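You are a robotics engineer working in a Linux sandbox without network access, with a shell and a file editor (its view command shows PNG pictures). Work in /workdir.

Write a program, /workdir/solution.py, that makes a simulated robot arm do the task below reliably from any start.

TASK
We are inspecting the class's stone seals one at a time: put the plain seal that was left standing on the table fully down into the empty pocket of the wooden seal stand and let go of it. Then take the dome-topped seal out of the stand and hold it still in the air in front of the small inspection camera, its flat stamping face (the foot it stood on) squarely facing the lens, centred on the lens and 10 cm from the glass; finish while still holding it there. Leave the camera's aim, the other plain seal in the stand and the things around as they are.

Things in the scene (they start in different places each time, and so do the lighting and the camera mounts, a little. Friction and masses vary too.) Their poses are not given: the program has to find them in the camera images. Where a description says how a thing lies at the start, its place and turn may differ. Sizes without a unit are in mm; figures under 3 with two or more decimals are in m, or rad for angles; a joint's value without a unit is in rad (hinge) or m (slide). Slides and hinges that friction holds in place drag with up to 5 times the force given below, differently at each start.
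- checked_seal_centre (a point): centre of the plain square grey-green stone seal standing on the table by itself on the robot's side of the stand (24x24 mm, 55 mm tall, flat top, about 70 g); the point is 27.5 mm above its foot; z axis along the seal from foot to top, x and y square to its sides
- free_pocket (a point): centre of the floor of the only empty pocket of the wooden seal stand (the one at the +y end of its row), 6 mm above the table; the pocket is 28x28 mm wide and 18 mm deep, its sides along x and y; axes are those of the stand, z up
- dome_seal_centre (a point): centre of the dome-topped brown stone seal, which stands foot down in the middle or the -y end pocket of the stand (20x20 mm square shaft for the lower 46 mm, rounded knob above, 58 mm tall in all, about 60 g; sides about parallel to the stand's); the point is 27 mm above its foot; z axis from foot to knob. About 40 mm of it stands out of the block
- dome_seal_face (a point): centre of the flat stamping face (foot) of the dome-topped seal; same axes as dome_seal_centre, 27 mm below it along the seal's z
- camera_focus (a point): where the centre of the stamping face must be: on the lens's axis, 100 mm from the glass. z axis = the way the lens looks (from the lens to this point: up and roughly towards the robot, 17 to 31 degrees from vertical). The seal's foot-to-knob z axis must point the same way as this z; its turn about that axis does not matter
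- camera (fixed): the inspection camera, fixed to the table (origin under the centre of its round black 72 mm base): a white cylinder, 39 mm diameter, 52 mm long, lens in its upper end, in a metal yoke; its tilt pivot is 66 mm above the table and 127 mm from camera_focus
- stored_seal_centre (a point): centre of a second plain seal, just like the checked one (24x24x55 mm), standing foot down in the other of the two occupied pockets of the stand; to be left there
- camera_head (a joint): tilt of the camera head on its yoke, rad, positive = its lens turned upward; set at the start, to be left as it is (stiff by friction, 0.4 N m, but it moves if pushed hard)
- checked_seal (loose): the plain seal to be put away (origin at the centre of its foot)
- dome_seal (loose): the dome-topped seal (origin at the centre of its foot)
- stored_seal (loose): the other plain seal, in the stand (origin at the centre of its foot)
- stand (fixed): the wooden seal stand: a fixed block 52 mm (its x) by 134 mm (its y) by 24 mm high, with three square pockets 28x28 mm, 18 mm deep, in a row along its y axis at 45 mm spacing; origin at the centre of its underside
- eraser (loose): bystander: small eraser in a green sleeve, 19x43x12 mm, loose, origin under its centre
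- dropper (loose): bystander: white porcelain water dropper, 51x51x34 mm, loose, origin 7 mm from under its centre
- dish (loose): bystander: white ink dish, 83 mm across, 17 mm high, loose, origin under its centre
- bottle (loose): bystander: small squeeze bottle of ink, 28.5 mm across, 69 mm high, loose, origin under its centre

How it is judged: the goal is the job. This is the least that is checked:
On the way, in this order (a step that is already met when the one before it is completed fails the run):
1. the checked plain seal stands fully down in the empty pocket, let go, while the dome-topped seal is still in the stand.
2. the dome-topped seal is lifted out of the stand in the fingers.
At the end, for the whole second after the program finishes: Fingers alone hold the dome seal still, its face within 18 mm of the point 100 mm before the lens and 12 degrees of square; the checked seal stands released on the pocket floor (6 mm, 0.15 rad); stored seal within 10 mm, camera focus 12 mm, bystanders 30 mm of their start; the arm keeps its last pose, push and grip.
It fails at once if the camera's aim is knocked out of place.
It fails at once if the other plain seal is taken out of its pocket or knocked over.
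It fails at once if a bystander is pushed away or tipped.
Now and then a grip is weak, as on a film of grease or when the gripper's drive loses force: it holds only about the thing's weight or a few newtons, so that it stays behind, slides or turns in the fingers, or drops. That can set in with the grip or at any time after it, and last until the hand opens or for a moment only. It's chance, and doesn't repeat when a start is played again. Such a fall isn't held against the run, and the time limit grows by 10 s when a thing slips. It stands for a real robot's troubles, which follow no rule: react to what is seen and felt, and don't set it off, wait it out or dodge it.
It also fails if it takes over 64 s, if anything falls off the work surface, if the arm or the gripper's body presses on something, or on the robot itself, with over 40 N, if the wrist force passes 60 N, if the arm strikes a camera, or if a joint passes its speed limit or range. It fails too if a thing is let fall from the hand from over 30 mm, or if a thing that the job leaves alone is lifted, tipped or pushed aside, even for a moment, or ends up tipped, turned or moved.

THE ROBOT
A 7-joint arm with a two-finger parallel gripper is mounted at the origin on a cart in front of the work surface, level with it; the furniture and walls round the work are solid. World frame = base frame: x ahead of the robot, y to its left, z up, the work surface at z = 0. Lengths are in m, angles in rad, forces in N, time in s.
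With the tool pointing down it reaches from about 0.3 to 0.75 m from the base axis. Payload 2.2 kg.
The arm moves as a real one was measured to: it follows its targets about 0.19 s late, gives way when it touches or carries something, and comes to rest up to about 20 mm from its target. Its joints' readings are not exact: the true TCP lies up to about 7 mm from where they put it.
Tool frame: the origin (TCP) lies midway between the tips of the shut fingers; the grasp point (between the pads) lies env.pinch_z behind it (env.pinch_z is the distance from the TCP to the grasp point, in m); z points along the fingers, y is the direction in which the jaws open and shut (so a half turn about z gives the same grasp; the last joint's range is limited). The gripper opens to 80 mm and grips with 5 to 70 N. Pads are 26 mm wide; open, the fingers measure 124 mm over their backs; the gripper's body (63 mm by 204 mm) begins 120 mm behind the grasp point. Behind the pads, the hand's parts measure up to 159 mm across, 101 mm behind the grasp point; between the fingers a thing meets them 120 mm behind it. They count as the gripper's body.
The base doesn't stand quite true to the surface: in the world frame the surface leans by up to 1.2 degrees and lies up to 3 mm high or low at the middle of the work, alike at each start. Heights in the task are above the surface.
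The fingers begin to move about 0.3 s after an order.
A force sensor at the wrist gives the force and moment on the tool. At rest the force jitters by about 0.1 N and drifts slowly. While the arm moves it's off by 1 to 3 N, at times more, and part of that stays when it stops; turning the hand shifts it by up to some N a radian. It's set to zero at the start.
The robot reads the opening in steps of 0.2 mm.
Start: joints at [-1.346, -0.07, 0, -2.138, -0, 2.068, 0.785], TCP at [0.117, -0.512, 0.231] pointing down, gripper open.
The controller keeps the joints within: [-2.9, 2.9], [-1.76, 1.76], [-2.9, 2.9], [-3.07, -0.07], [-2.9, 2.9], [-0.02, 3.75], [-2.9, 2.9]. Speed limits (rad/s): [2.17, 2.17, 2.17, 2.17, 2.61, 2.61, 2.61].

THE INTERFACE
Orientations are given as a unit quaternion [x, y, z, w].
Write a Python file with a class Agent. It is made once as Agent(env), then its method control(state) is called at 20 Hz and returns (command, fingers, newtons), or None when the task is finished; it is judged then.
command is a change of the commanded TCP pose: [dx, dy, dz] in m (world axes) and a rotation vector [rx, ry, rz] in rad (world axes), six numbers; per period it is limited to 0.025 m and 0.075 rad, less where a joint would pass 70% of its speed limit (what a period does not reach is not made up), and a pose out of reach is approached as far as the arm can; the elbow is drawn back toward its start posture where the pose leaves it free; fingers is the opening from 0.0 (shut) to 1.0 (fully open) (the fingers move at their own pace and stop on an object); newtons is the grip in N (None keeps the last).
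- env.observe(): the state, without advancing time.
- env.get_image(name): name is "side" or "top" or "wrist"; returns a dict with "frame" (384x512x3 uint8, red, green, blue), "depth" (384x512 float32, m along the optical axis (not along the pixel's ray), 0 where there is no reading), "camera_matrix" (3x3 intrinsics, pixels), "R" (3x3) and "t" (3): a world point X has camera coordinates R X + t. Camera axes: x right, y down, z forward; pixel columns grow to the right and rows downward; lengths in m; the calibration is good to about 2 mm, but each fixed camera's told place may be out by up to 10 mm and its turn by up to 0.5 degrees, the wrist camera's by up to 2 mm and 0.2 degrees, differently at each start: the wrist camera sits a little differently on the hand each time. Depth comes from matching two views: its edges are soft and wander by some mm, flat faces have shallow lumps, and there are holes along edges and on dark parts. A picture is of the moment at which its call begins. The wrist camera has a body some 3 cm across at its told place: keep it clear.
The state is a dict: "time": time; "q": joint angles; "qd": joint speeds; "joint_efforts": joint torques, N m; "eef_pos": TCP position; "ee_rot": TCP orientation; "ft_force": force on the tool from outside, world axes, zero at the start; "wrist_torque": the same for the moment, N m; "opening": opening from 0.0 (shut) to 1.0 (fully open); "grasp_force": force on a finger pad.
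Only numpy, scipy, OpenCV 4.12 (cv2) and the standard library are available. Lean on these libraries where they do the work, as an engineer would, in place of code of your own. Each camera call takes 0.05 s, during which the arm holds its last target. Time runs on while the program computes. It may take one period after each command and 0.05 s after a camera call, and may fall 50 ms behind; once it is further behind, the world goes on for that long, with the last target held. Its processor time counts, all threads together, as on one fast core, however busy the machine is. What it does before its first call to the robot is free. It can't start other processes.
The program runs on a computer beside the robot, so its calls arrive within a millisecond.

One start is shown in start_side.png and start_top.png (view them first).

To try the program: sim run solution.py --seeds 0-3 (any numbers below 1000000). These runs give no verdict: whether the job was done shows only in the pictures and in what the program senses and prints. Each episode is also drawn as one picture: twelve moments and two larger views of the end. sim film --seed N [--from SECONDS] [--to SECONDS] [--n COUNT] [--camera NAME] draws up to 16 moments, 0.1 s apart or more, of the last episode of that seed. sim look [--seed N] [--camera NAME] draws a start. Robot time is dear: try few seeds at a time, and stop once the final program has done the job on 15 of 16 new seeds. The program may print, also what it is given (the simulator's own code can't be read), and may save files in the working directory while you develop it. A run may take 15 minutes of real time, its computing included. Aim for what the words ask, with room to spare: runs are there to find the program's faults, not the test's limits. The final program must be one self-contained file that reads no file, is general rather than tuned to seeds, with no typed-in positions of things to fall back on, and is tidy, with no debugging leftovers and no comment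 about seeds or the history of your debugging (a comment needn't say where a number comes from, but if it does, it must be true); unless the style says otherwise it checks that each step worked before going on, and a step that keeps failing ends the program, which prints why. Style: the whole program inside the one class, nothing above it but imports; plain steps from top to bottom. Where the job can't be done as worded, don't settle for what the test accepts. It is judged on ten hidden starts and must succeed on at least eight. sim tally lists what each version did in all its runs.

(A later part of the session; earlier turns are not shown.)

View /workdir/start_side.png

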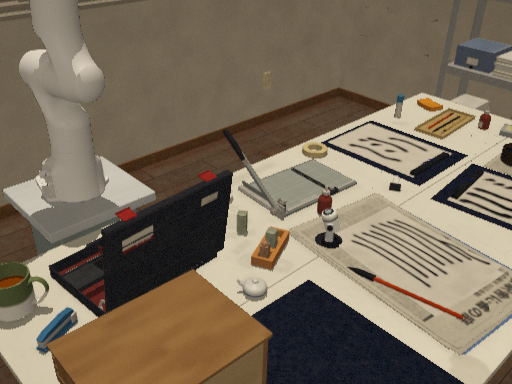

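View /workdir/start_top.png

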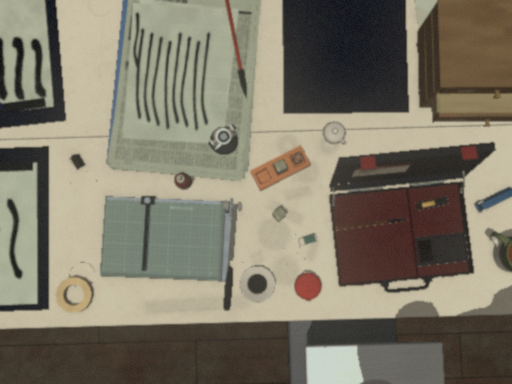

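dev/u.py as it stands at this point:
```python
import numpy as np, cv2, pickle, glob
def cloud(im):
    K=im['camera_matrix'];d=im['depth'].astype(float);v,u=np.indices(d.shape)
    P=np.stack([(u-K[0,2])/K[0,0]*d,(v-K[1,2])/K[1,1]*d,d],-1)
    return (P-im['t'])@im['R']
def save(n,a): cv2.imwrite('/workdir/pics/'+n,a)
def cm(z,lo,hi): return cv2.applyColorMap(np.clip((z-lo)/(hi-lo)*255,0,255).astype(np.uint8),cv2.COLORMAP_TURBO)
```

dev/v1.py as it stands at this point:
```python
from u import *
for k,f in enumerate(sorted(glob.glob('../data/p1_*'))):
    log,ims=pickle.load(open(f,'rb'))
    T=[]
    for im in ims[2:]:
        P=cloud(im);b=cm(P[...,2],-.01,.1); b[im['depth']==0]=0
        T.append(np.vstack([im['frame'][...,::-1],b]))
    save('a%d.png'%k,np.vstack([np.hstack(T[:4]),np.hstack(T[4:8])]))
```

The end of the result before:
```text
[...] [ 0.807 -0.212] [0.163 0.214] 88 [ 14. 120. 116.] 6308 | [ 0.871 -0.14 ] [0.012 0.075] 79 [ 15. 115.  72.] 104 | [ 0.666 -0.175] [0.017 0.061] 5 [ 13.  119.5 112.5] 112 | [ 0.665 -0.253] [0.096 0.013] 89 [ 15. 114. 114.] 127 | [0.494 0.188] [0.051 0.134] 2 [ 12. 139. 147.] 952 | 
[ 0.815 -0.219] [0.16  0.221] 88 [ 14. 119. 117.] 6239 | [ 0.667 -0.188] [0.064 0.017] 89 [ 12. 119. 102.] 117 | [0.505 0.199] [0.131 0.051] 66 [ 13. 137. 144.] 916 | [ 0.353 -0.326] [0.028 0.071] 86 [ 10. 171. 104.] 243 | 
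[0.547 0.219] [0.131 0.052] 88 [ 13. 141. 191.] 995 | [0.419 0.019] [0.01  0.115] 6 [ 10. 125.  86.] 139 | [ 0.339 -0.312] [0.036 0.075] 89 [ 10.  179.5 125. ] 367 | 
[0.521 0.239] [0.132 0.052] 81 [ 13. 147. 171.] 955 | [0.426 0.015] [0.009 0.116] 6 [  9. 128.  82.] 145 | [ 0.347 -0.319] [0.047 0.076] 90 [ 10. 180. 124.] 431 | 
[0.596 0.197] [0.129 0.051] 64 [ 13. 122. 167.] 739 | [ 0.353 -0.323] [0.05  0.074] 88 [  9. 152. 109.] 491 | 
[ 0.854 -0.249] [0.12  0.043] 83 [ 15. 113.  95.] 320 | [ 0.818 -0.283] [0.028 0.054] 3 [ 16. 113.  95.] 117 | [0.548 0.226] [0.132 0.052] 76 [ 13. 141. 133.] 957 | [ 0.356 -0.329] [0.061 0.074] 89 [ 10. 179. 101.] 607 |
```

```bash
cd /workdir; cat > solution.py <<'E'
import itertools
from collections import deque
from types import SimpleNamespace

import cv2
import numpy as np
from scipy.ndimage import map_coordinates
from scipy.optimize import least_squares
from scipy.spatial.transform import Rotation


class Agent:
    """Puts the plain seal away, then shows the dome seal to the inspection camera.

    Poses are 4x4 matrices in the table frame (z = height above the surface).
    A seal's frame is at the centre of its foot. The steps are generators that
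    yield one robot command per control period.
    """

    PLAIN = SimpleNamespace(name="plain seal", width=0.024, shaft=0.055, height=0.055, pinch=0.043)
    DOME = SimpleNamespace(name="dome seal", width=0.020, shaft=0.046, height=0.058, pinch=0.042)
    STAND = (0.052, 0.134, 0.024)
    POCKET_WIDTH, POCKET_FLOOR, POCKET_SPACING = 0.028, 0.006, 0.045
    PIVOT_HEIGHT, PIVOT_TO_GLASS, GLASS_TO_FOCUS = 0.066, 0.027, 0.100
    HEAD_RADIUS, BASE_RADIUS = 0.0195, 0.036
    FULL_OPENING, GRIP_NEWTONS = 0.080, 40.0
    PERIOD = 0.05
    TRAVEL_HEIGHT = 0.35
    TRIES = 4

    class Failure(Exception):
        """A step could not be done."""

    def __init__(self, env):
        cv2.setNumThreads(1)
        self.env = env
        self.state = env.observe()
        self.table = np.eye(4)
        self.sent = self.hand()
        self.goals = deque([self.hand()] * 6, maxlen=6)
        self.trim = np.zeros(6)
        self.gap = self.FULL_OPENING
        self.steps = self.job()

    def control(self, state):
        self.state = state
        try:
            return next(self.steps, None)
        except self.Failure as why:
            self.say(f"giving up: {why}")
            return None

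    def say(self, text):
        print(f"{self.state['time']:5.1f} s  {text}")

    # ------------------------------------------------------------------ the job

    def job(self):
        yield from self.survey()
        yield from self.put_plain_seal_away()
        yield from self.show_dome_seal()
        self.say("done")

    def survey(self):
        """Fly over the stand and find the table, the stand, the seals and the camera."""
        overhead = self.look("top")
        rough = self.find_stand_roughly(overhead)
        # A quarter turn keeps the wrist camera on the side of the stand's free end.
        above = self.pose(rough + [-0.04, 0.03, 0], yaw=np.pi / 2, roll=np.pi)
        above[2, 3] = self.TRAVEL_HEIGHT
        yield from self.swing(above)
        self.level(self.look(), rough)
        view = self.look()
        self.stand = self.find_stand(view, rough)
        self.dome = self.find_dome_in_stand(view)
        self.plain = self.find_plain_on_table(view)
        self.lens_views = [view]
        self.lens = self.fit_lens(self.find_lens_roughly(view))
        self.obstacles = self.map_obstacles(view, overhead, self.stand[:3, 3] - rough)

    def put_plain_seal_away(self):
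        seal = self.PLAIN
        for _ in range(self.TRIES):
            held = yield from self.pick(seal, self.plain, range(4))
            if held is None:
                continue
            yield from self.insert(seal, held)
            return
        raise self.Failure("the plain seal would not go into its pocket")

    def insert(self, seal, held):
        hover = self.shifted(self.pocket(1) @ self.pose(yaw=np.pi / 2), 0.030)
        yield from self.move(hover @ self.inv(held), speed=0.15)
        yield from self.settle(0.002)
        view = self.look()
        held = self.in_hand(view, seal, held)
        self.stand = self.fit_stand(view, self.stand)
        seat = self.pocket(1) @ self.pose(yaw=np.pi / 2) @ self.inv(held)
        yield from self.move(self.shifted(seat, 0.023))
        yield from self.settle(0.0006)
        yield from self.lower(self.shifted(seat, -0.004))
        view = self.look()
        held = self.in_hand(view, seal, held)
        self.say(f"foot {(self.inv(self.pocket(1)) @ view.hand @ held)[:3, 3] * 1000}")
        yield from self.fingers(seal.width + 0.02)
        yield from self.move(self.shifted(self.hand(), 0.08))

    def show_dome_seal(self):
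        seal = self.DOME
        for _ in range(self.TRIES):
            held = yield from self.pick(seal, self.dome, [1])
            if held is None:
                continue
            yield from self.move(self.shifted(self.hand(), 0.06))
            for _ in range(2):
                yield from self.move(self.focus(held) @ self.inv(held))
                yield from self.settle(0.001)
                view = self.look()
                self.lens_views.append(view)
                self.lens = self.fit_lens(self.lens)
                held = self.in_hand(view, seal, held)
            return
        raise self.Failure("the dome seal could not be held before the lens")

    def pick(self, seal, where, sides):
        """Grip a standing seal and lift it; returns its pose in the hand, or None."""
        grip = self.choose_grip(seal, where, sides)
        self.gap = seal.width + 0.026
        yield from self.move(self.shifted(where @ grip, 0.065))
        yield from self.settle(0.004)
        where = self.fit_standing(self.look(), seal, where)
        yield from self.move(where @ grip, speed=0.12)
        yield from self.settle(0.0015)
        yield from self.fingers(0.0)
        yield from self.move(self.shifted(self.hand(), 0.036), speed=0.1)
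        yield from self.wait(0.2)
        return self.in_hand(self.look(), seal, self.inv(grip))

    # ----------------------------------------------------------------- planning

    def pocket(self, index):
        """Floor of a pocket; index 1 is the free one, 0 the middle, -1 the far end."""
        return self.stand @ self.pose([0, index * self.POCKET_SPACING, self.POCKET_FLOOR])

    def focus(self, held):
        """Pose of the seal before the lens that needs the least turn of the hand."""
        axis = self.lens[:3, 2]
        now = (self.hand() @ held)[:3, :3]
        target = np.eye(4)
        target[:3, :3] = Rotation.align_vectors([axis], [now[:, 2]])[0].as_matrix() @ now
        target[:3, 3] = self.lens[:3, 3] + self.GLASS_TO_FOCUS * axis
        return target

    def grip(self, height, side, lean):
        """The hand's pose in the seal's frame, leaning towards its wrist camera."""
        pinch = self.pose([0, 0, height], yaw=side * np.pi / 2, pitch=lean, roll=np.pi)
        return pinch @ self.pose([0, 0, self.env.pinch_z])

    def choose_grip(self, seal, where, sides):
        """The grip that leaves the hand enough room with the least turning and leaning."""
        def merit(choice):
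            hand = where @ self.grip(seal.pinch, *choice)
            room = min(self.clearance(hand), 0.035)
            return room + 0.02 * hand[1, 0] - 0.02 * choice[1]
        best = max(itertools.product(sides, (0.0, 0.12, 0.24)), key=merit)
        return self.grip(seal.pinch, *best)

    def clearance(self, hand):
        """Distance from the hand's body, wrist and camera to the nearest obstacle."""
        points = self.apply(self.inv(hand), self.obstacles)
        parts = [((0, 0, -0.115), (0.016, 0.080, 0.025)),
                 ((0, 0, -0.180), (0.032, 0.102, 0.041)),
                 ((0, 0, -0.290), (0.050, 0.050, 0.070)),
                 ((0.07, 0.015, -0.195), (0.035, 0.030, 0.025))]
        return min(self.box_distance(points - centre, half).min() for centre, half in parts)

    # ------------------------------------------------------------------- motion

    def hand(self):
        """The measured pose of the TCP."""
        pose = np.eye(4)
        pose[:3, :3] = Rotation.from_quat(self.state["ee_rot"]).as_matrix()
        pose[:3, 3] = self.state["eef_pos"]
        return self.inv(self.table) @ pose

    def opening(self):
        return self.state["opening"] * self.FULL_OPENING

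    def command(self, goal=None, trim=True):
        """One period's command. An integrator trims out what joint friction leaves."""
        goal = self.goals[-1] if goal is None else self.table @ goal
        due = self.blend(self.goals[-4], self.goals[-5], 0.0)
        pace = self.offset(self.goals[0], self.goals[-1]) / (5 * self.PERIOD)
        if trim and np.linalg.norm(pace[:3]) < 0.05 and np.linalg.norm(pace[3:]) < 0.15:
            error = self.offset(self.table @ self.hand(), due)
            self.trim += 3.5 * self.PERIOD * error
            self.trim = np.clip(self.trim, [-0.025] * 3 + [-0.06] * 3, [0.025] * 3 + [0.06] * 3)
        self.goals.append(goal)
        step = self.offset(self.sent, self.moved(goal, self.trim))
        step /= max(1.0, np.linalg.norm(step[:3]) / 0.025, np.linalg.norm(step[3:]) / 0.075)
        self.sent = self.moved(self.sent, step)
        return step, self.gap / self.FULL_OPENING, self.GRIP_NEWTONS

    def goal(self):
        return self.inv(self.table) @ self.goals[-1]

    def follow(self, path, seconds):
        """Run along path(0..1), easing in and out."""
        count = max(3, int(np.ceil(seconds / self.PERIOD)))
        for i in range(1, count + 1):
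            yield self.command(path((1 - np.cos(np.pi * i / count)) / 2))

    def move(self, target, speed=0.2):
        start = self.goal()
        way = self.offset(start, target)
        seconds = 0.2 + max(np.linalg.norm(way[:3]) / speed, np.linalg.norm(way[3:]) / 0.7)
        yield from self.follow(lambda u: self.blend(start, target, u), seconds)

    def swing(self, target):
        """Rise and circle the base to a pose with the tool pointing down."""
        def polar(pose):
            x, y, z = pose[:3, 3]
            return np.array([np.hypot(x, y), np.arctan2(y, x), z, np.arctan2(pose[1, 0], pose[0, 0])])

        def path(u):
            radius, bearing, _, yaw = start + (end - start) * u
            z = start[2] + (end[2] - start[2]) * (1 - (1 - u) ** 5)
            return self.pose([radius * np.cos(bearing), radius * np.sin(bearing), z], yaw=yaw, roll=np.pi)

        start, end = polar(self.goal()), polar(target)
        yield from self.follow(path, 3.6)
        yield from self.wait(0.35)

    def wait(self, seconds, trim=True):
        for _ in range(round(seconds / self.PERIOD)):
            yield self.command(trim=trim)

    def settle(self, tolerance, seconds=2.0):
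        """Wait until the hand rests at its goal, or the time is up."""
        good = 0
        for _ in range(round(seconds / self.PERIOD)):
            yield self.command()
            error = self.offset(self.hand(), self.goal())
            near = np.linalg.norm(error[:3]) < tolerance and np.linalg.norm(error[3:]) < 0.02
            good = good + 1 if near else 0
            if good == 3:
                return

    def lower(self, target):
        """Go slowly down to the target, stopping at a touch; returns whether it touched."""
        start, rest = self.goal(), self.state["ft_force"][2]
        count = int((start[2, 3] - target[2, 3]) / (0.02 * self.PERIOD)) + 1
        for i in range(1, count + 8):
            if self.state["ft_force"][2] - rest > 4.0:
                here = self.goal()
                here[2, 3] = self.hand()[2, 3]
                self.goals.extend([self.table @ here] * 6)
                yield from self.wait(0.25, trim=False)
                return True
            yield self.command(self.blend(start, target, min(1.0, i / count)))
        return False

    def fingers(self, gap):
        """Open or shut the fingers and wait until they have stopped."""
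        self.gap = gap
        yield from self.wait(0.4, trim=False)
        for _ in range(20):
            before = self.opening()
            yield from self.wait(0.1, trim=False)
            if abs(self.opening() - before) < 0.0003:
                return

    # --------------------------------------------------------------- perception

    def look(self, name="wrist"):
        """A picture with a table-frame point for each pixel (NaN if there is no good one)."""
        self.state = self.env.observe()
        image = self.env.get_image(name)
        extrinsics = np.eye(4)
        extrinsics[:3, :3], extrinsics[:3, 3] = image["R"], image["t"]
        extrinsics = extrinsics @ self.table
        matrix, depth = image["camera_matrix"], image["depth"]
        depth = np.where(depth > 0, depth, cv2.medianBlur(depth, 3))
        spread = cv2.morphologyEx(depth, cv2.MORPH_GRADIENT, np.ones((3, 3)))
        good = np.where((depth > 0) & (spread < 0.045 * depth), depth, np.nan)
        rows, columns = np.indices(depth.shape, dtype=np.float32)
        rays = np.dstack([columns * good, rows * good, good])
        eye = self.inv(extrinsics)
        points = cv2.transform(rays, np.c_[eye[:3, :3] @ np.linalg.inv(matrix), eye[:3, 3]])
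        return SimpleNamespace(colour=image["frame"], depth=depth, points=points, eye=eye[:3, 3],
                               projection=matrix @ extrinsics[:3], hand=self.hand())

    def find_stand_roughly(self, view):
        """The orange patch with the stand's size in the overhead picture."""
        hsv = cv2.cvtColor(view.colour, cv2.COLOR_RGB2HSV)
        found = []
        for saturation in (90, 110, 130):
            orange = cv2.inRange(hsv, (6, saturation, 60), (19, 255, 255))
            count, labels, stats, _ = cv2.connectedComponentsWithStats(orange)
            for label in range(1, count):
                if not 300 < stats[label, cv2.CC_STAT_AREA] < 2500:
                    continue
                points = view.points[(labels == label) & np.isfinite(view.points[..., 2])]
                if len(points) > 100 and abs(np.median(points[:, 2])) < 0.06:
                    centre, size, _ = cv2.minAreaRect(points[:, :2].copy())
                    found.append((np.abs(np.sort(size) - self.STAND[:2]).sum(), centre))
        if not found or min(found)[0] > 0.04:
            raise self.Failure("the stand is not in the overhead picture")
        return np.array([*min(found)[1], 0.0])

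    def level(self, view, centre):
        """Fit the table's plane round a place and make it the frame of all poses."""
        points = view.points[::4, ::4].reshape(-1, 3) - centre
        points = points[(np.hypot(points[:, 0], points[:, 1]) < 0.16) & (abs(points[:, 2]) < 0.02)]
        design = np.c_[points[:, :2], np.ones(len(points))]
        slope_x, slope_y, height = least_squares(
            lambda plane: design @ plane - points[:, 2], [0, 0, np.percentile(points[:, 2], 30)],
            loss="cauchy", f_scale=0.0006, x_scale=[0.01, 0.01, 0.001]).x
        self.table = (self.pose(centre + [0, 0, height], pitch=-slope_x, roll=slope_y)
                      @ self.pose(-centre))

    def match_top(self, view, height, size, centre, reach, allowed=None):
        """Best match for a free-standing rectangular top face: its score and its foot's pose."""
        cell = 0.0015
        count = 2 * int((reach + max(size)) / cell) + 1
        corner = centre[:2] - cell * (count // 2)
        plane = np.array([[cell, 0, corner[0]], [0, cell, corner[1]], [0, 0, height], [0, 0, 1]])
        rise = view.points[..., 2] - height
        layers = np.dstack([abs(rise) < 0.005, rise > -0.008]).astype(np.float32)
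        flags = cv2.INTER_LINEAR | cv2.WARP_INVERSE_MAP
        level, high = cv2.split(cv2.warpPerspective(layers, view.projection @ plane, (count, count), flags=flags))
        rows, columns = np.indices(level.shape)
        places = np.dstack([columns, rows]) * cell + corner
        usable = np.linalg.norm(places - centre[:2], axis=2) < reach
        if allowed is not None:
            usable &= allowed(places)
        half = int((np.hypot(*size) / 2 + 0.012) / cell)
        y, x = np.mgrid[-half:half + 1, -half:half + 1] * cell
        best = (-1.0, None)
        for yaw in np.arange(0, np.pi / 2 if size[0] == size[1] else np.pi, np.pi / 30):
            outside = np.maximum(abs(x * np.cos(yaw) + y * np.sin(yaw)) - size[0] / 2,
                                 abs(y * np.cos(yaw) - x * np.sin(yaw)) - size[1] / 2)
            face, border = outside < -0.001, (outside > 0.001) & (outside < 0.008)
            score = (cv2.filter2D(level, -1, face / face.sum())
                     - cv2.filter2D(high, -1, border / border.sum()))
            _, top, _, (column, row) = cv2.minMaxLoc(score, usable.astype(np.uint8))
            if top > best[0]:
                best = (top, self.pose([*places[row, column], 0], yaw=yaw))
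        return best

    def find_stand(self, view, rough):
        score, stand = self.match_top(view, self.STAND[2], self.STAND[:2], rough, 0.04)
        if score < 0.3:
            raise self.Failure("the wrist camera does not see the stand")
        ends = [stand, stand @ self.pose(yaw=np.pi)]
        end_pocket = [0, self.POCKET_SPACING, self.STAND[2]]
        fill = [np.median(self.sample(view, end @ self.pose(end_pocket))[0][:, 2]) for end in ends]
        return self.fit_stand(view, ends[int(np.argmin(fill))])

    def sample(self, view, place, radius=0.008):
        """Points and colours of the pixels that show a disc round a place."""
        grid = np.mgrid[-1:1:9j, -1:1:9j, 0:1].reshape(3, -1).T * radius
        columns, rows = np.round(self.project(view, self.apply(place, grid))).astype(int).T
        rows, columns = rows.clip(0, view.depth.shape[0] - 1), columns.clip(0, view.depth.shape[1] - 1)
        points = view.points[rows, columns]
        return points[np.isfinite(points[:, 2])], view.colour[rows, columns].astype(float)

    def find_dome_in_stand(self, view):
        """Of the two stored seals the dome seal is the browner."""
        def brownness(pocket):
            red, green, _ = np.median(self.sample(view, self.shifted(pocket, 0.052), 0.005)[1], axis=0)
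            return red / green
        return self.fit_standing(view, self.DOME, max([self.pocket(0), self.pocket(-1)], key=brownness))

    def find_plain_on_table(self, view):
        seal = self.PLAIN
        score, where = self.match_top(
            view, seal.height, (seal.width, seal.width), self.stand[:3, 3] - 0.1 * self.stand[:3, 0], 0.2,
            lambda places: (places - self.stand[:2, 3]) @ self.stand[:2, 0] < -self.STAND[0] / 2)
        if score < 0.5:
            raise self.Failure("no plain seal stands on the robot's side of the stand")
        return self.fit_standing(view, seal, where)

    def find_lens_roughly(self, view):
        """The lens is a pale disc in a dark ring, at the height of the camera's head."""
        grey = cv2.cvtColor(view.colour, cv2.COLOR_RGB2GRAY)
        glass_height = self.PIVOT_HEIGHT + 0.9 * self.PIVOT_TO_GLASS
        high = (abs(view.points[..., 2] - glass_height) < 0.014).astype(np.uint8)
        high = cv2.morphologyEx(high, cv2.MORPH_CLOSE, np.ones((5, 5)))
        found = []
        for darkness in (40, 60, 80, 100):
            dark = ((grey < darkness) & (high > 0)).astype(np.uint8)
            contours, nesting = cv2.findContours(dark, cv2.RETR_CCOMP, cv2.CHAIN_APPROX_NONE)
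            for i, contour in enumerate(contours):
                if nesting[0, i, 3] < 0:
                    continue
                hole = cv2.drawContours(np.zeros_like(dark), [contour], 0, 1, -1)
                disc = view.points[(hole > 0) & np.isfinite(view.points[..., 2])]
                if len(disc) > 25:
                    radius = np.sqrt(2 * disc.var(axis=0).sum())
                    found.append((abs(radius - 0.008), tuple(disc.mean(axis=0))))
        if not found or min(found)[0] > 0.004:
            raise self.Failure("the inspection camera's lens is not in view")
        centre = np.array(min(found)[1])
        face = view.points[np.linalg.norm(view.points - centre, axis=2) < 0.011]
        normal = np.linalg.svd(face - face.mean(axis=0), full_matrices=False)[2][2]
        normal *= np.sign(normal[2])
        return self.pose(centre, yaw=np.arctan2(normal[1], normal[0]), pitch=np.arccos(normal[2]))

    def map_obstacles(self, wrist, overhead, misplacement):
        """Points on the things that are tall enough to meet the hand's body."""
        far = self.apply(self.inv(self.table), overhead.points.reshape(-1, 3)) + misplacement * [1, 1, 0]
        near = wrist.points.reshape(-1, 3)
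        points = np.vstack([far, near[near[:, 2] < wrist.hand[2, 3] - 0.04]])
        close = np.linalg.norm(points[:, :2] - self.stand[:2, 3], axis=1) < 0.4
        points = points[close & (points[:, 2] > 0.07)]
        return np.unique(np.round(points / 0.006), axis=0) * 0.006

    # ------------------------------------------------------------ model fitting

    def fit(self, views, guess, freedom, outline, surface=None):
        """Refine a pose so that its model lies on the colour edges and the depth points.

        freedom: how far the guess may be out along and about its own axes (0 = fixed).
        outline(eye): points and directions of the edges seen from eye, in the model's frame.
        surface(points): distances of model-frame points from the model's surface.
        """
        free = np.flatnonzero(freedom)

        def posed(x):
            change = np.zeros(6)
            change[free] = x * np.asarray(freedom)[free]
            return guess @ self.moved(np.eye(4), change)

        def misfit(x):
            pose = posed(x)
            parts = [x]
            for view, edge, normal, found in edges:
                parts.append(((self.project(view, self.apply(pose, edge)) - found) * normal).sum(axis=1) / 0.6)
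            if surface:
                parts.append(surface(self.apply(self.inv(pose), cloud)) / 0.0012)
            return np.concatenate(parts)

        x = np.zeros(len(free))
        if surface:
            cloud = np.vstack([view.points[::2, ::2].reshape(-1, 3) for view in views])
            cloud = cloud[np.linalg.norm(cloud - guess[:3, 3], axis=1) < 0.07]
            cloud = cloud[(abs(surface(self.apply(self.inv(guess), cloud))) < 0.005) & (cloud[:, 2] > 0.008)]
            cloud = cloud[::len(cloud) // 150 + 1]
            edges = []
            x = least_squares(misfit, x, loss="cauchy", max_nfev=10).x
        for spread in (2.5, 1.5):
            edges = [(view, *self.find_edges(view, posed(x), outline, spread)) for view in views]
            x = least_squares(misfit, x, loss="cauchy", max_nfev=10).x
        return posed(x)

    def find_edges(self, view, pose, outline, spread):
        """For each visible outline point, the colour edge that runs close by."""
        edge, direction = outline(self.apply(self.inv(pose), view.eye))
        points = self.apply(pose, edge)
        pixels = self.project(view, points)
        along = self.project(view, self.apply(pose, edge + 0.001 * direction)) - pixels
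        normal = along[:, ::-1] * [1, -1] / np.linalg.norm(along, axis=1, keepdims=True)
        offsets = np.arange(-6, 6.01, 0.25)
        lines = (pixels[:, None] + normal[:, None] * offsets[:, None]).astype(np.float32)
        profile = cv2.remap(view.colour, lines, None, cv2.INTER_LINEAR, borderMode=cv2.BORDER_REPLICATE)
        profile = cv2.GaussianBlur(profile.astype(np.float32), (9, 1), 2)
        contrast = np.linalg.norm(profile[:, 2:] - profile[:, :-2], axis=2)
        peaks = contrast * (contrast >= cv2.dilate(contrast, np.ones((1, 5))))
        best = np.argmax(np.sqrt(peaks) * np.exp(-0.5 * (offsets[1:-1] / spread) ** 2), axis=1)
        shift = offsets[1:-1][best]
        seen = map_coordinates(view.depth, pixels.T[::-1], order=0, cval=-1.0)
        depth = points @ view.projection[2, :3] + view.projection[2, 3]
        keep = ((seen == 0) | (seen > depth - 0.02)) & (peaks[np.arange(len(best)), best] > 4)
        keep &= abs(shift) < 2 * spread
        return edge[keep], normal[keep], (pixels + normal * shift[:, None])[keep]

    def box_outline(self, centre, half, eye, top_only=False):
        """Points and directions along the edges of a box that can be seen from eye."""
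        points, directions = [], []
        for axis, first, second in itertools.product(range(3), (-1, 1), (-1, 1)):
            signs = np.roll([0, first, second], axis)
            facing = (signs * (eye - centre) > half) & (signs != 0)
            if facing.any() and (signs[2] > 0 or not top_only):
                direction = np.eye(3)[axis]
                steps = np.arange(0.002 - half[axis], half[axis] - 0.0015, 0.002)
                points.append(centre + signs * half + steps[:, None] * direction)
                directions.append(np.tile(direction, (len(steps), 1)))
        return np.vstack(points), np.vstack(directions)

    def fit_stand(self, view, guess):
        def outline(eye):
            half = np.array(self.STAND) / 2
            block = self.box_outline(half * [0, 0, 1], half, eye)
            rim = self.box_outline(np.array([0, self.POCKET_SPACING, self.STAND[2]]),
                                   np.array([0.5, 0.5, 0]) * self.POCKET_WIDTH, eye, top_only=True)
            return np.vstack([block[0], rim[0]]), np.vstack([block[1], rim[1]])

        def surface(points):
            on_top = (abs(points[:, 0]) < 0.023) & (abs(points[:, 0]) > 0.017) & (abs(points[:, 1]) < 0.063)
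            return np.where(on_top, points[:, 2] - self.STAND[2], 0.01)

        return self.fit([view], guess, [0.002, 0.002, 0.002, 0, 0, 0.02], outline, surface)

    def seal_distance(self, seal, points):
        half = np.array([seal.width, seal.width, seal.shaft]) / 2
        distance = self.box_distance(points - [0, 0, half[2]], half)
        if seal.height > seal.shaft:
            knob = 0.45 * seal.width
            distance = np.minimum(distance, np.linalg.norm(points - [0, 0, seal.height - knob], axis=-1) - knob)
        return distance

    def fit_seal(self, view, seal, guess, freedom):
        half = np.array([seal.width, seal.width, seal.shaft]) / 2
        return self.fit([view], guess, freedom,
                        lambda eye: self.box_outline(half * [0, 0, 1], half, eye),
                        lambda points: self.seal_distance(seal, points))

    def fit_standing(self, view, seal, guess):
        return self.fit_seal(view, seal, guess, [0.004, 0.004, 0.002, 0, 0, 0.1])

    def in_hand(self, view, seal, expected):
        """The seal's pose in the hand, or None if it is not between the fingers."""
        if abs(self.opening() - seal.width) > 0.004:
            return None
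        points = self.apply(self.inv(view.hand), view.points[::3, ::3].reshape(-1, 3))
        points = points[(abs(points) < [0.05, seal.width / 2 - 0.005, 0.06]).all(axis=1)]
        if len(points) < 20:
            return None
        points = points[::len(points) // 60 + 1]
        # Between flat pads a seal can only slide along them and turn about the jaws' axis.
        slides = np.mgrid[-0.012:0.0121:0.002, 0:1, -0.024:0.0301:0.002].reshape(3, -1).T
        best = (np.inf, None)
        for turn in np.arange(-0.9, 0.91, 0.1):
            turned = self.pose(pitch=turn) @ expected
            local = self.apply(self.inv(turned), points - slides[:, None])
            cost = np.minimum(abs(self.seal_distance(seal, local)), 0.003).mean(axis=1) + 0.0002 * abs(turn)
            if cost.min() < best[0]:
                best = (cost.min(), self.pose(slides[cost.argmin()]) @ turned)
        pose = self.fit_seal(view, seal, view.hand @ best[1], [0.003, 0.003, 0.003, 0, 0.08, 0])
        return self.inv(view.hand) @ pose

    def fit_lens(self, guess):
        """Pose of the lens glass (z = the way it looks), from all views of it so far."""
        angles = np.linspace(0, 2 * np.pi, 40, endpoint=False)
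        circle = np.c_[np.cos(angles), np.sin(angles), 0 * angles]
        tangent = np.cross([0, 0, 1], circle)

        def outline(eye):
            return np.vstack([circle * 0.0075, circle * 0.0130]), np.vstack([tangent, tangent])

        def surface(points):
            radius = np.hypot(points[:, 0], points[:, 1])
            barrel = (points[:, 2] < -0.008) & (points[:, 2] > -0.048)
            return np.where(radius < 0.012, points[:, 2], np.where(barrel, radius - self.HEAD_RADIUS, 0.01))

        return self.fit(self.lens_views, guess, [0.003, 0.003, 0.003, 0.15, 0.15, 0], outline, surface)

    # ----------------------------------------------------------------- geometry

    @staticmethod
    def pose(position=(0, 0, 0), yaw=0.0, pitch=0.0, roll=0.0):
        pose = np.eye(4)
        pose[:3, :3] = Rotation.from_euler("ZYX", [yaw, pitch, roll]).as_matrix()
        pose[:3, 3] = position
        return pose

    @staticmethod
    def inv(pose):
        return np.linalg.inv(pose)

    @staticmethod
    def apply(pose, points):
        return points @ pose[:3, :3].T + pose[:3, 3]

    @staticmethod
    def offset(start, end):
        """Shift and rotation vector that take one pose to another."""
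        turn = Rotation.from_matrix(end[:3, :3] @ start[:3, :3].T).as_rotvec()
        return np.r_[end[:3, 3] - start[:3, 3], turn]

    @staticmethod
    def moved(pose, offset):
        result = pose.copy()
        result[:3, :3] = cv2.Rodrigues(offset[3:])[0] @ pose[:3, :3]
        result[:3, 3] += offset[:3]
        return result

    def shifted(self, pose, height):
        return self.pose([0, 0, height]) @ pose

    def blend(self, start, end, share):
        return self.moved(start, share * self.offset(start, end))

    @staticmethod
    def project(view, points):
        image = points @ view.projection[:, :3].T + view.projection[:, 3]
        return image[:, :2] / image[:, 2:]

    @staticmethod
    def box_distance(points, half):
        beyond = abs(points) - half
        return np.linalg.norm(np.maximum(beyond, 0), axis=-1) + np.minimum(beyond.max(axis=-1), 0)
E
cat > dev/off.py <<'E'
import sys,time; sys.path.insert(0,'/workdir')
from u import *
from solution import Agent
from scipy.spatial.transform import Rotation as Rot
np.set_printoptions(precision=2,suppress=True,linewidth=170)
class Env:
    pinch_z=.0189
    def observe(s): return s.im['st']
    def get_image(s,n): return s.im
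def mk(im):
    e=Env();e.im=im;return Agent(e)
def look(a,im): a.env.im=im; return a.look()
def fmt(T): return '%s %s'%(T[:3,3]*1000,np.degrees(Rot.from_matrix(T[:3,:3]).as_euler('ZYX')))
def fl(T):
    z=T[:3,2]; return 'glass %s az %.1f tilt %.1f focus %s pivot %s'%(T[:3,3]*1000,np.degrees(np.arctan2(z[1],z[0])),np.degrees(np.arccos(z[2])),(T[:3,3]+.1*z)*1000,(T[:3,3]-.027*z)*1000)
def draw(a,v,pts,size=400,s=None):
    p=a.project(v,pts);c=(p.min(0)+p.max(0))/2;s=s or max((p.max(0)-p.min(0)).max()*.65,25);k=size/2/s
    M=np.array([[k,0,size/2-k*c[0]],[0,k,size/2-k*c[1]]])
    o=cv2.warpAffine(np.ascontiguousarray(v.colour[...,::-1]),M,(size,size),flags=cv2.INTER_CUBIC)
    for q in p@M[:,:2].T+M[:,2]: cv2.circle(o,(int(round(q[0])),int(round(q[1]))),1,(255,0,255),-1)
    return o
def boxpts(a,v,T,size):
    h=np.array(size)/2; return a.apply(T,a.box_outline(h*[0,0,1],h,a.apply(a.inv(T),v.eye))[0])
def sealpts(a,v,T,s): return boxpts(a,v,T,(s.width,s.width,s.shaft))
def lenspts(a,T):
    an=np.linspace(0,2*np.pi,30);c=np.c_[np.cos(an),np.sin(an),0*an];b=T[:3,3]-.027*T[:3,2];b[2]=.005
    return np.vstack([a.apply(T,c*.0075),a.apply(T,c*.013),a.apply(T,c*.0195-[0,0,.027]),c*.036+b])
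def grid(T,n=5):
    T=T+[T[0]*0]*(-len(T)%n); return np.vstack([np.hstack(T[i:i+n]) for i in range(0,len(T),n)])
E
cat > dev/t1.py <<'E'
from off import *
T=[]
for f in sorted(glob.glob('../data/p1_*')):
    log,ims=pickle.load(open(f,'rb'));a=mk(ims[0]);t=time.time()
    o=look(a,ims[0]);r=a.find_stand_roughly(o);a.level(look(a,ims[2]),r);v=look(a,ims[2]);print(time.time()-t)
    a.stand=a.find_stand(v,r);print(time.time()-t);a.dome=a.find_dome_in_stand(v);a.plain=a.find_plain_on_table(v);print(time.time()-t)
    a.lens_views=[v];L0=a.find_lens_roughly(v);L=a.fit_lens(L0);a.obstacles=a.map_obstacles(v,o,a.stand[:3,3]-r);print(time.time()-t,len(a.obstacles))
    print(r,'stand',fmt(a.stand),'dome',fmt(a.dome),'plain',fmt(a.plain));print(fl(L0));print(fl(L))
    T+=[draw(a,v,boxpts(a,v,a.stand,a.STAND)),draw(a,v,sealpts(a,v,a.dome,a.DOME)),draw(a,v,lenspts(a,L))]
    for i in (3,4,5,6):
        v=look(a,ims[i]);S=a.fit_stand(v,a.stand);print('stand',fmt(S))
        if i==6:T.append(draw(a,v,boxpts(a,v,S,a.STAND)))
    for i in (3,4,5):
        v=look(a,ims[i]);S=a.fit_standing(v,a.PLAIN,a.plain);print('plain',fmt(S))
        if i==4:T.append(draw(a,v,sealpts(a,v,S,a.PLAIN)))
    for i in (3,5,6,7,8):
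        v=look(a,ims[i]);a.lens_views=[v];S=a.fit_lens(L);print(i,fl(S));T.append(draw(a,v,lenspts(a,S)))
save('a.png',grid(T))
E
cd dev; python3 t1.py
```

View /workdir/pics/a.png

```text
0.09406065940856934
0.4587883949279785
0.7799525260925293
0.8968853950500488 2100
[0.58 0.2  0.  ] stand [585.88 184.34   0.27] [-6.11  0.    0.  ] dome [581.05 139.11   2.02] [-1.43  0.    0.  ] plain [495.77 212.27  -0.67] [39.85  0.    0.  ]
glass [649.95 306.09  89.16] az -153.4 tilt 29.8 focus [605.53 283.85 175.95] pivot [661.95 312.1   65.73]
glass [650.04 306.19  89.2 ] az -152.7 tilt 29.5 focus [606.26 283.58 176.22] pivot [661.86 312.29  65.71]
stand [587.45 184.64   0.02] [-7.56  0.    0.  ]
stand [586.74 185.77  -0.96] [-6.16  0.    0.  ]
stand [586.03 185.27  -0.14] [-7.2  0.   0. ]
stand [587.05 185.95  -0.21] [-6.55  0.    0.  ]
plain [496.37 213.57  -0.78] [36.45  0.    0.  ]
plain [496.57 214.81  -1.12] [42.91  0.    0.  ]
plain [496.76 214.47  -0.2 ] [47.64  0.    0.  ]
3 glass [650.49 307.89  88.9 ] az -152.2 tilt 27.0 focus [610.36 286.75 178.02] pivot [661.33 313.6   64.84]
5 glass [651.44 308.36  89.33] az -152.4 tilt 25.0 focus [613.9  288.78 179.92] pivot [661.57 313.65  64.86]
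6 glass [651.44 309.19  89.52] az -153.9 tilt 26.0 focus [612.03 289.89 179.38] pivot [662.07 314.4   65.26]
7 glass [652.47 308.61  91.07] az -150.1 tilt 24.3 focus [616.83 288.11 182.22] pivot [662.09 314.14  66.45]
8 glass [651.02 309.19  89.39] az -154.5 tilt 25.2 focus [612.56 290.82 179.85] pivot [661.4  314.15  64.96]
0.037994384765625
0.34694957733154297
0.6480433940887451
Traceback (most recent call last):
  File "/workdir/dev/t1.py", line 7, in <module>
    a.lens_views=[v];L0=a.find_lens_roughly(v);L=a.fit_lens(L0);a.obstacles=a.map_obstacles(v,o,a.stand[:3,3]-r);print(time.time()-t,len(a.obstacles))
                        ~~~~~~~~~~~~~~~~~~~^^^
  File "/workdir/solution.py", line 403, in find_lens_roughly
    raise self.Failure("the inspection camera's lens is not in view")
solution.Agent.Failure: the inspection camera's lens is not in view
```

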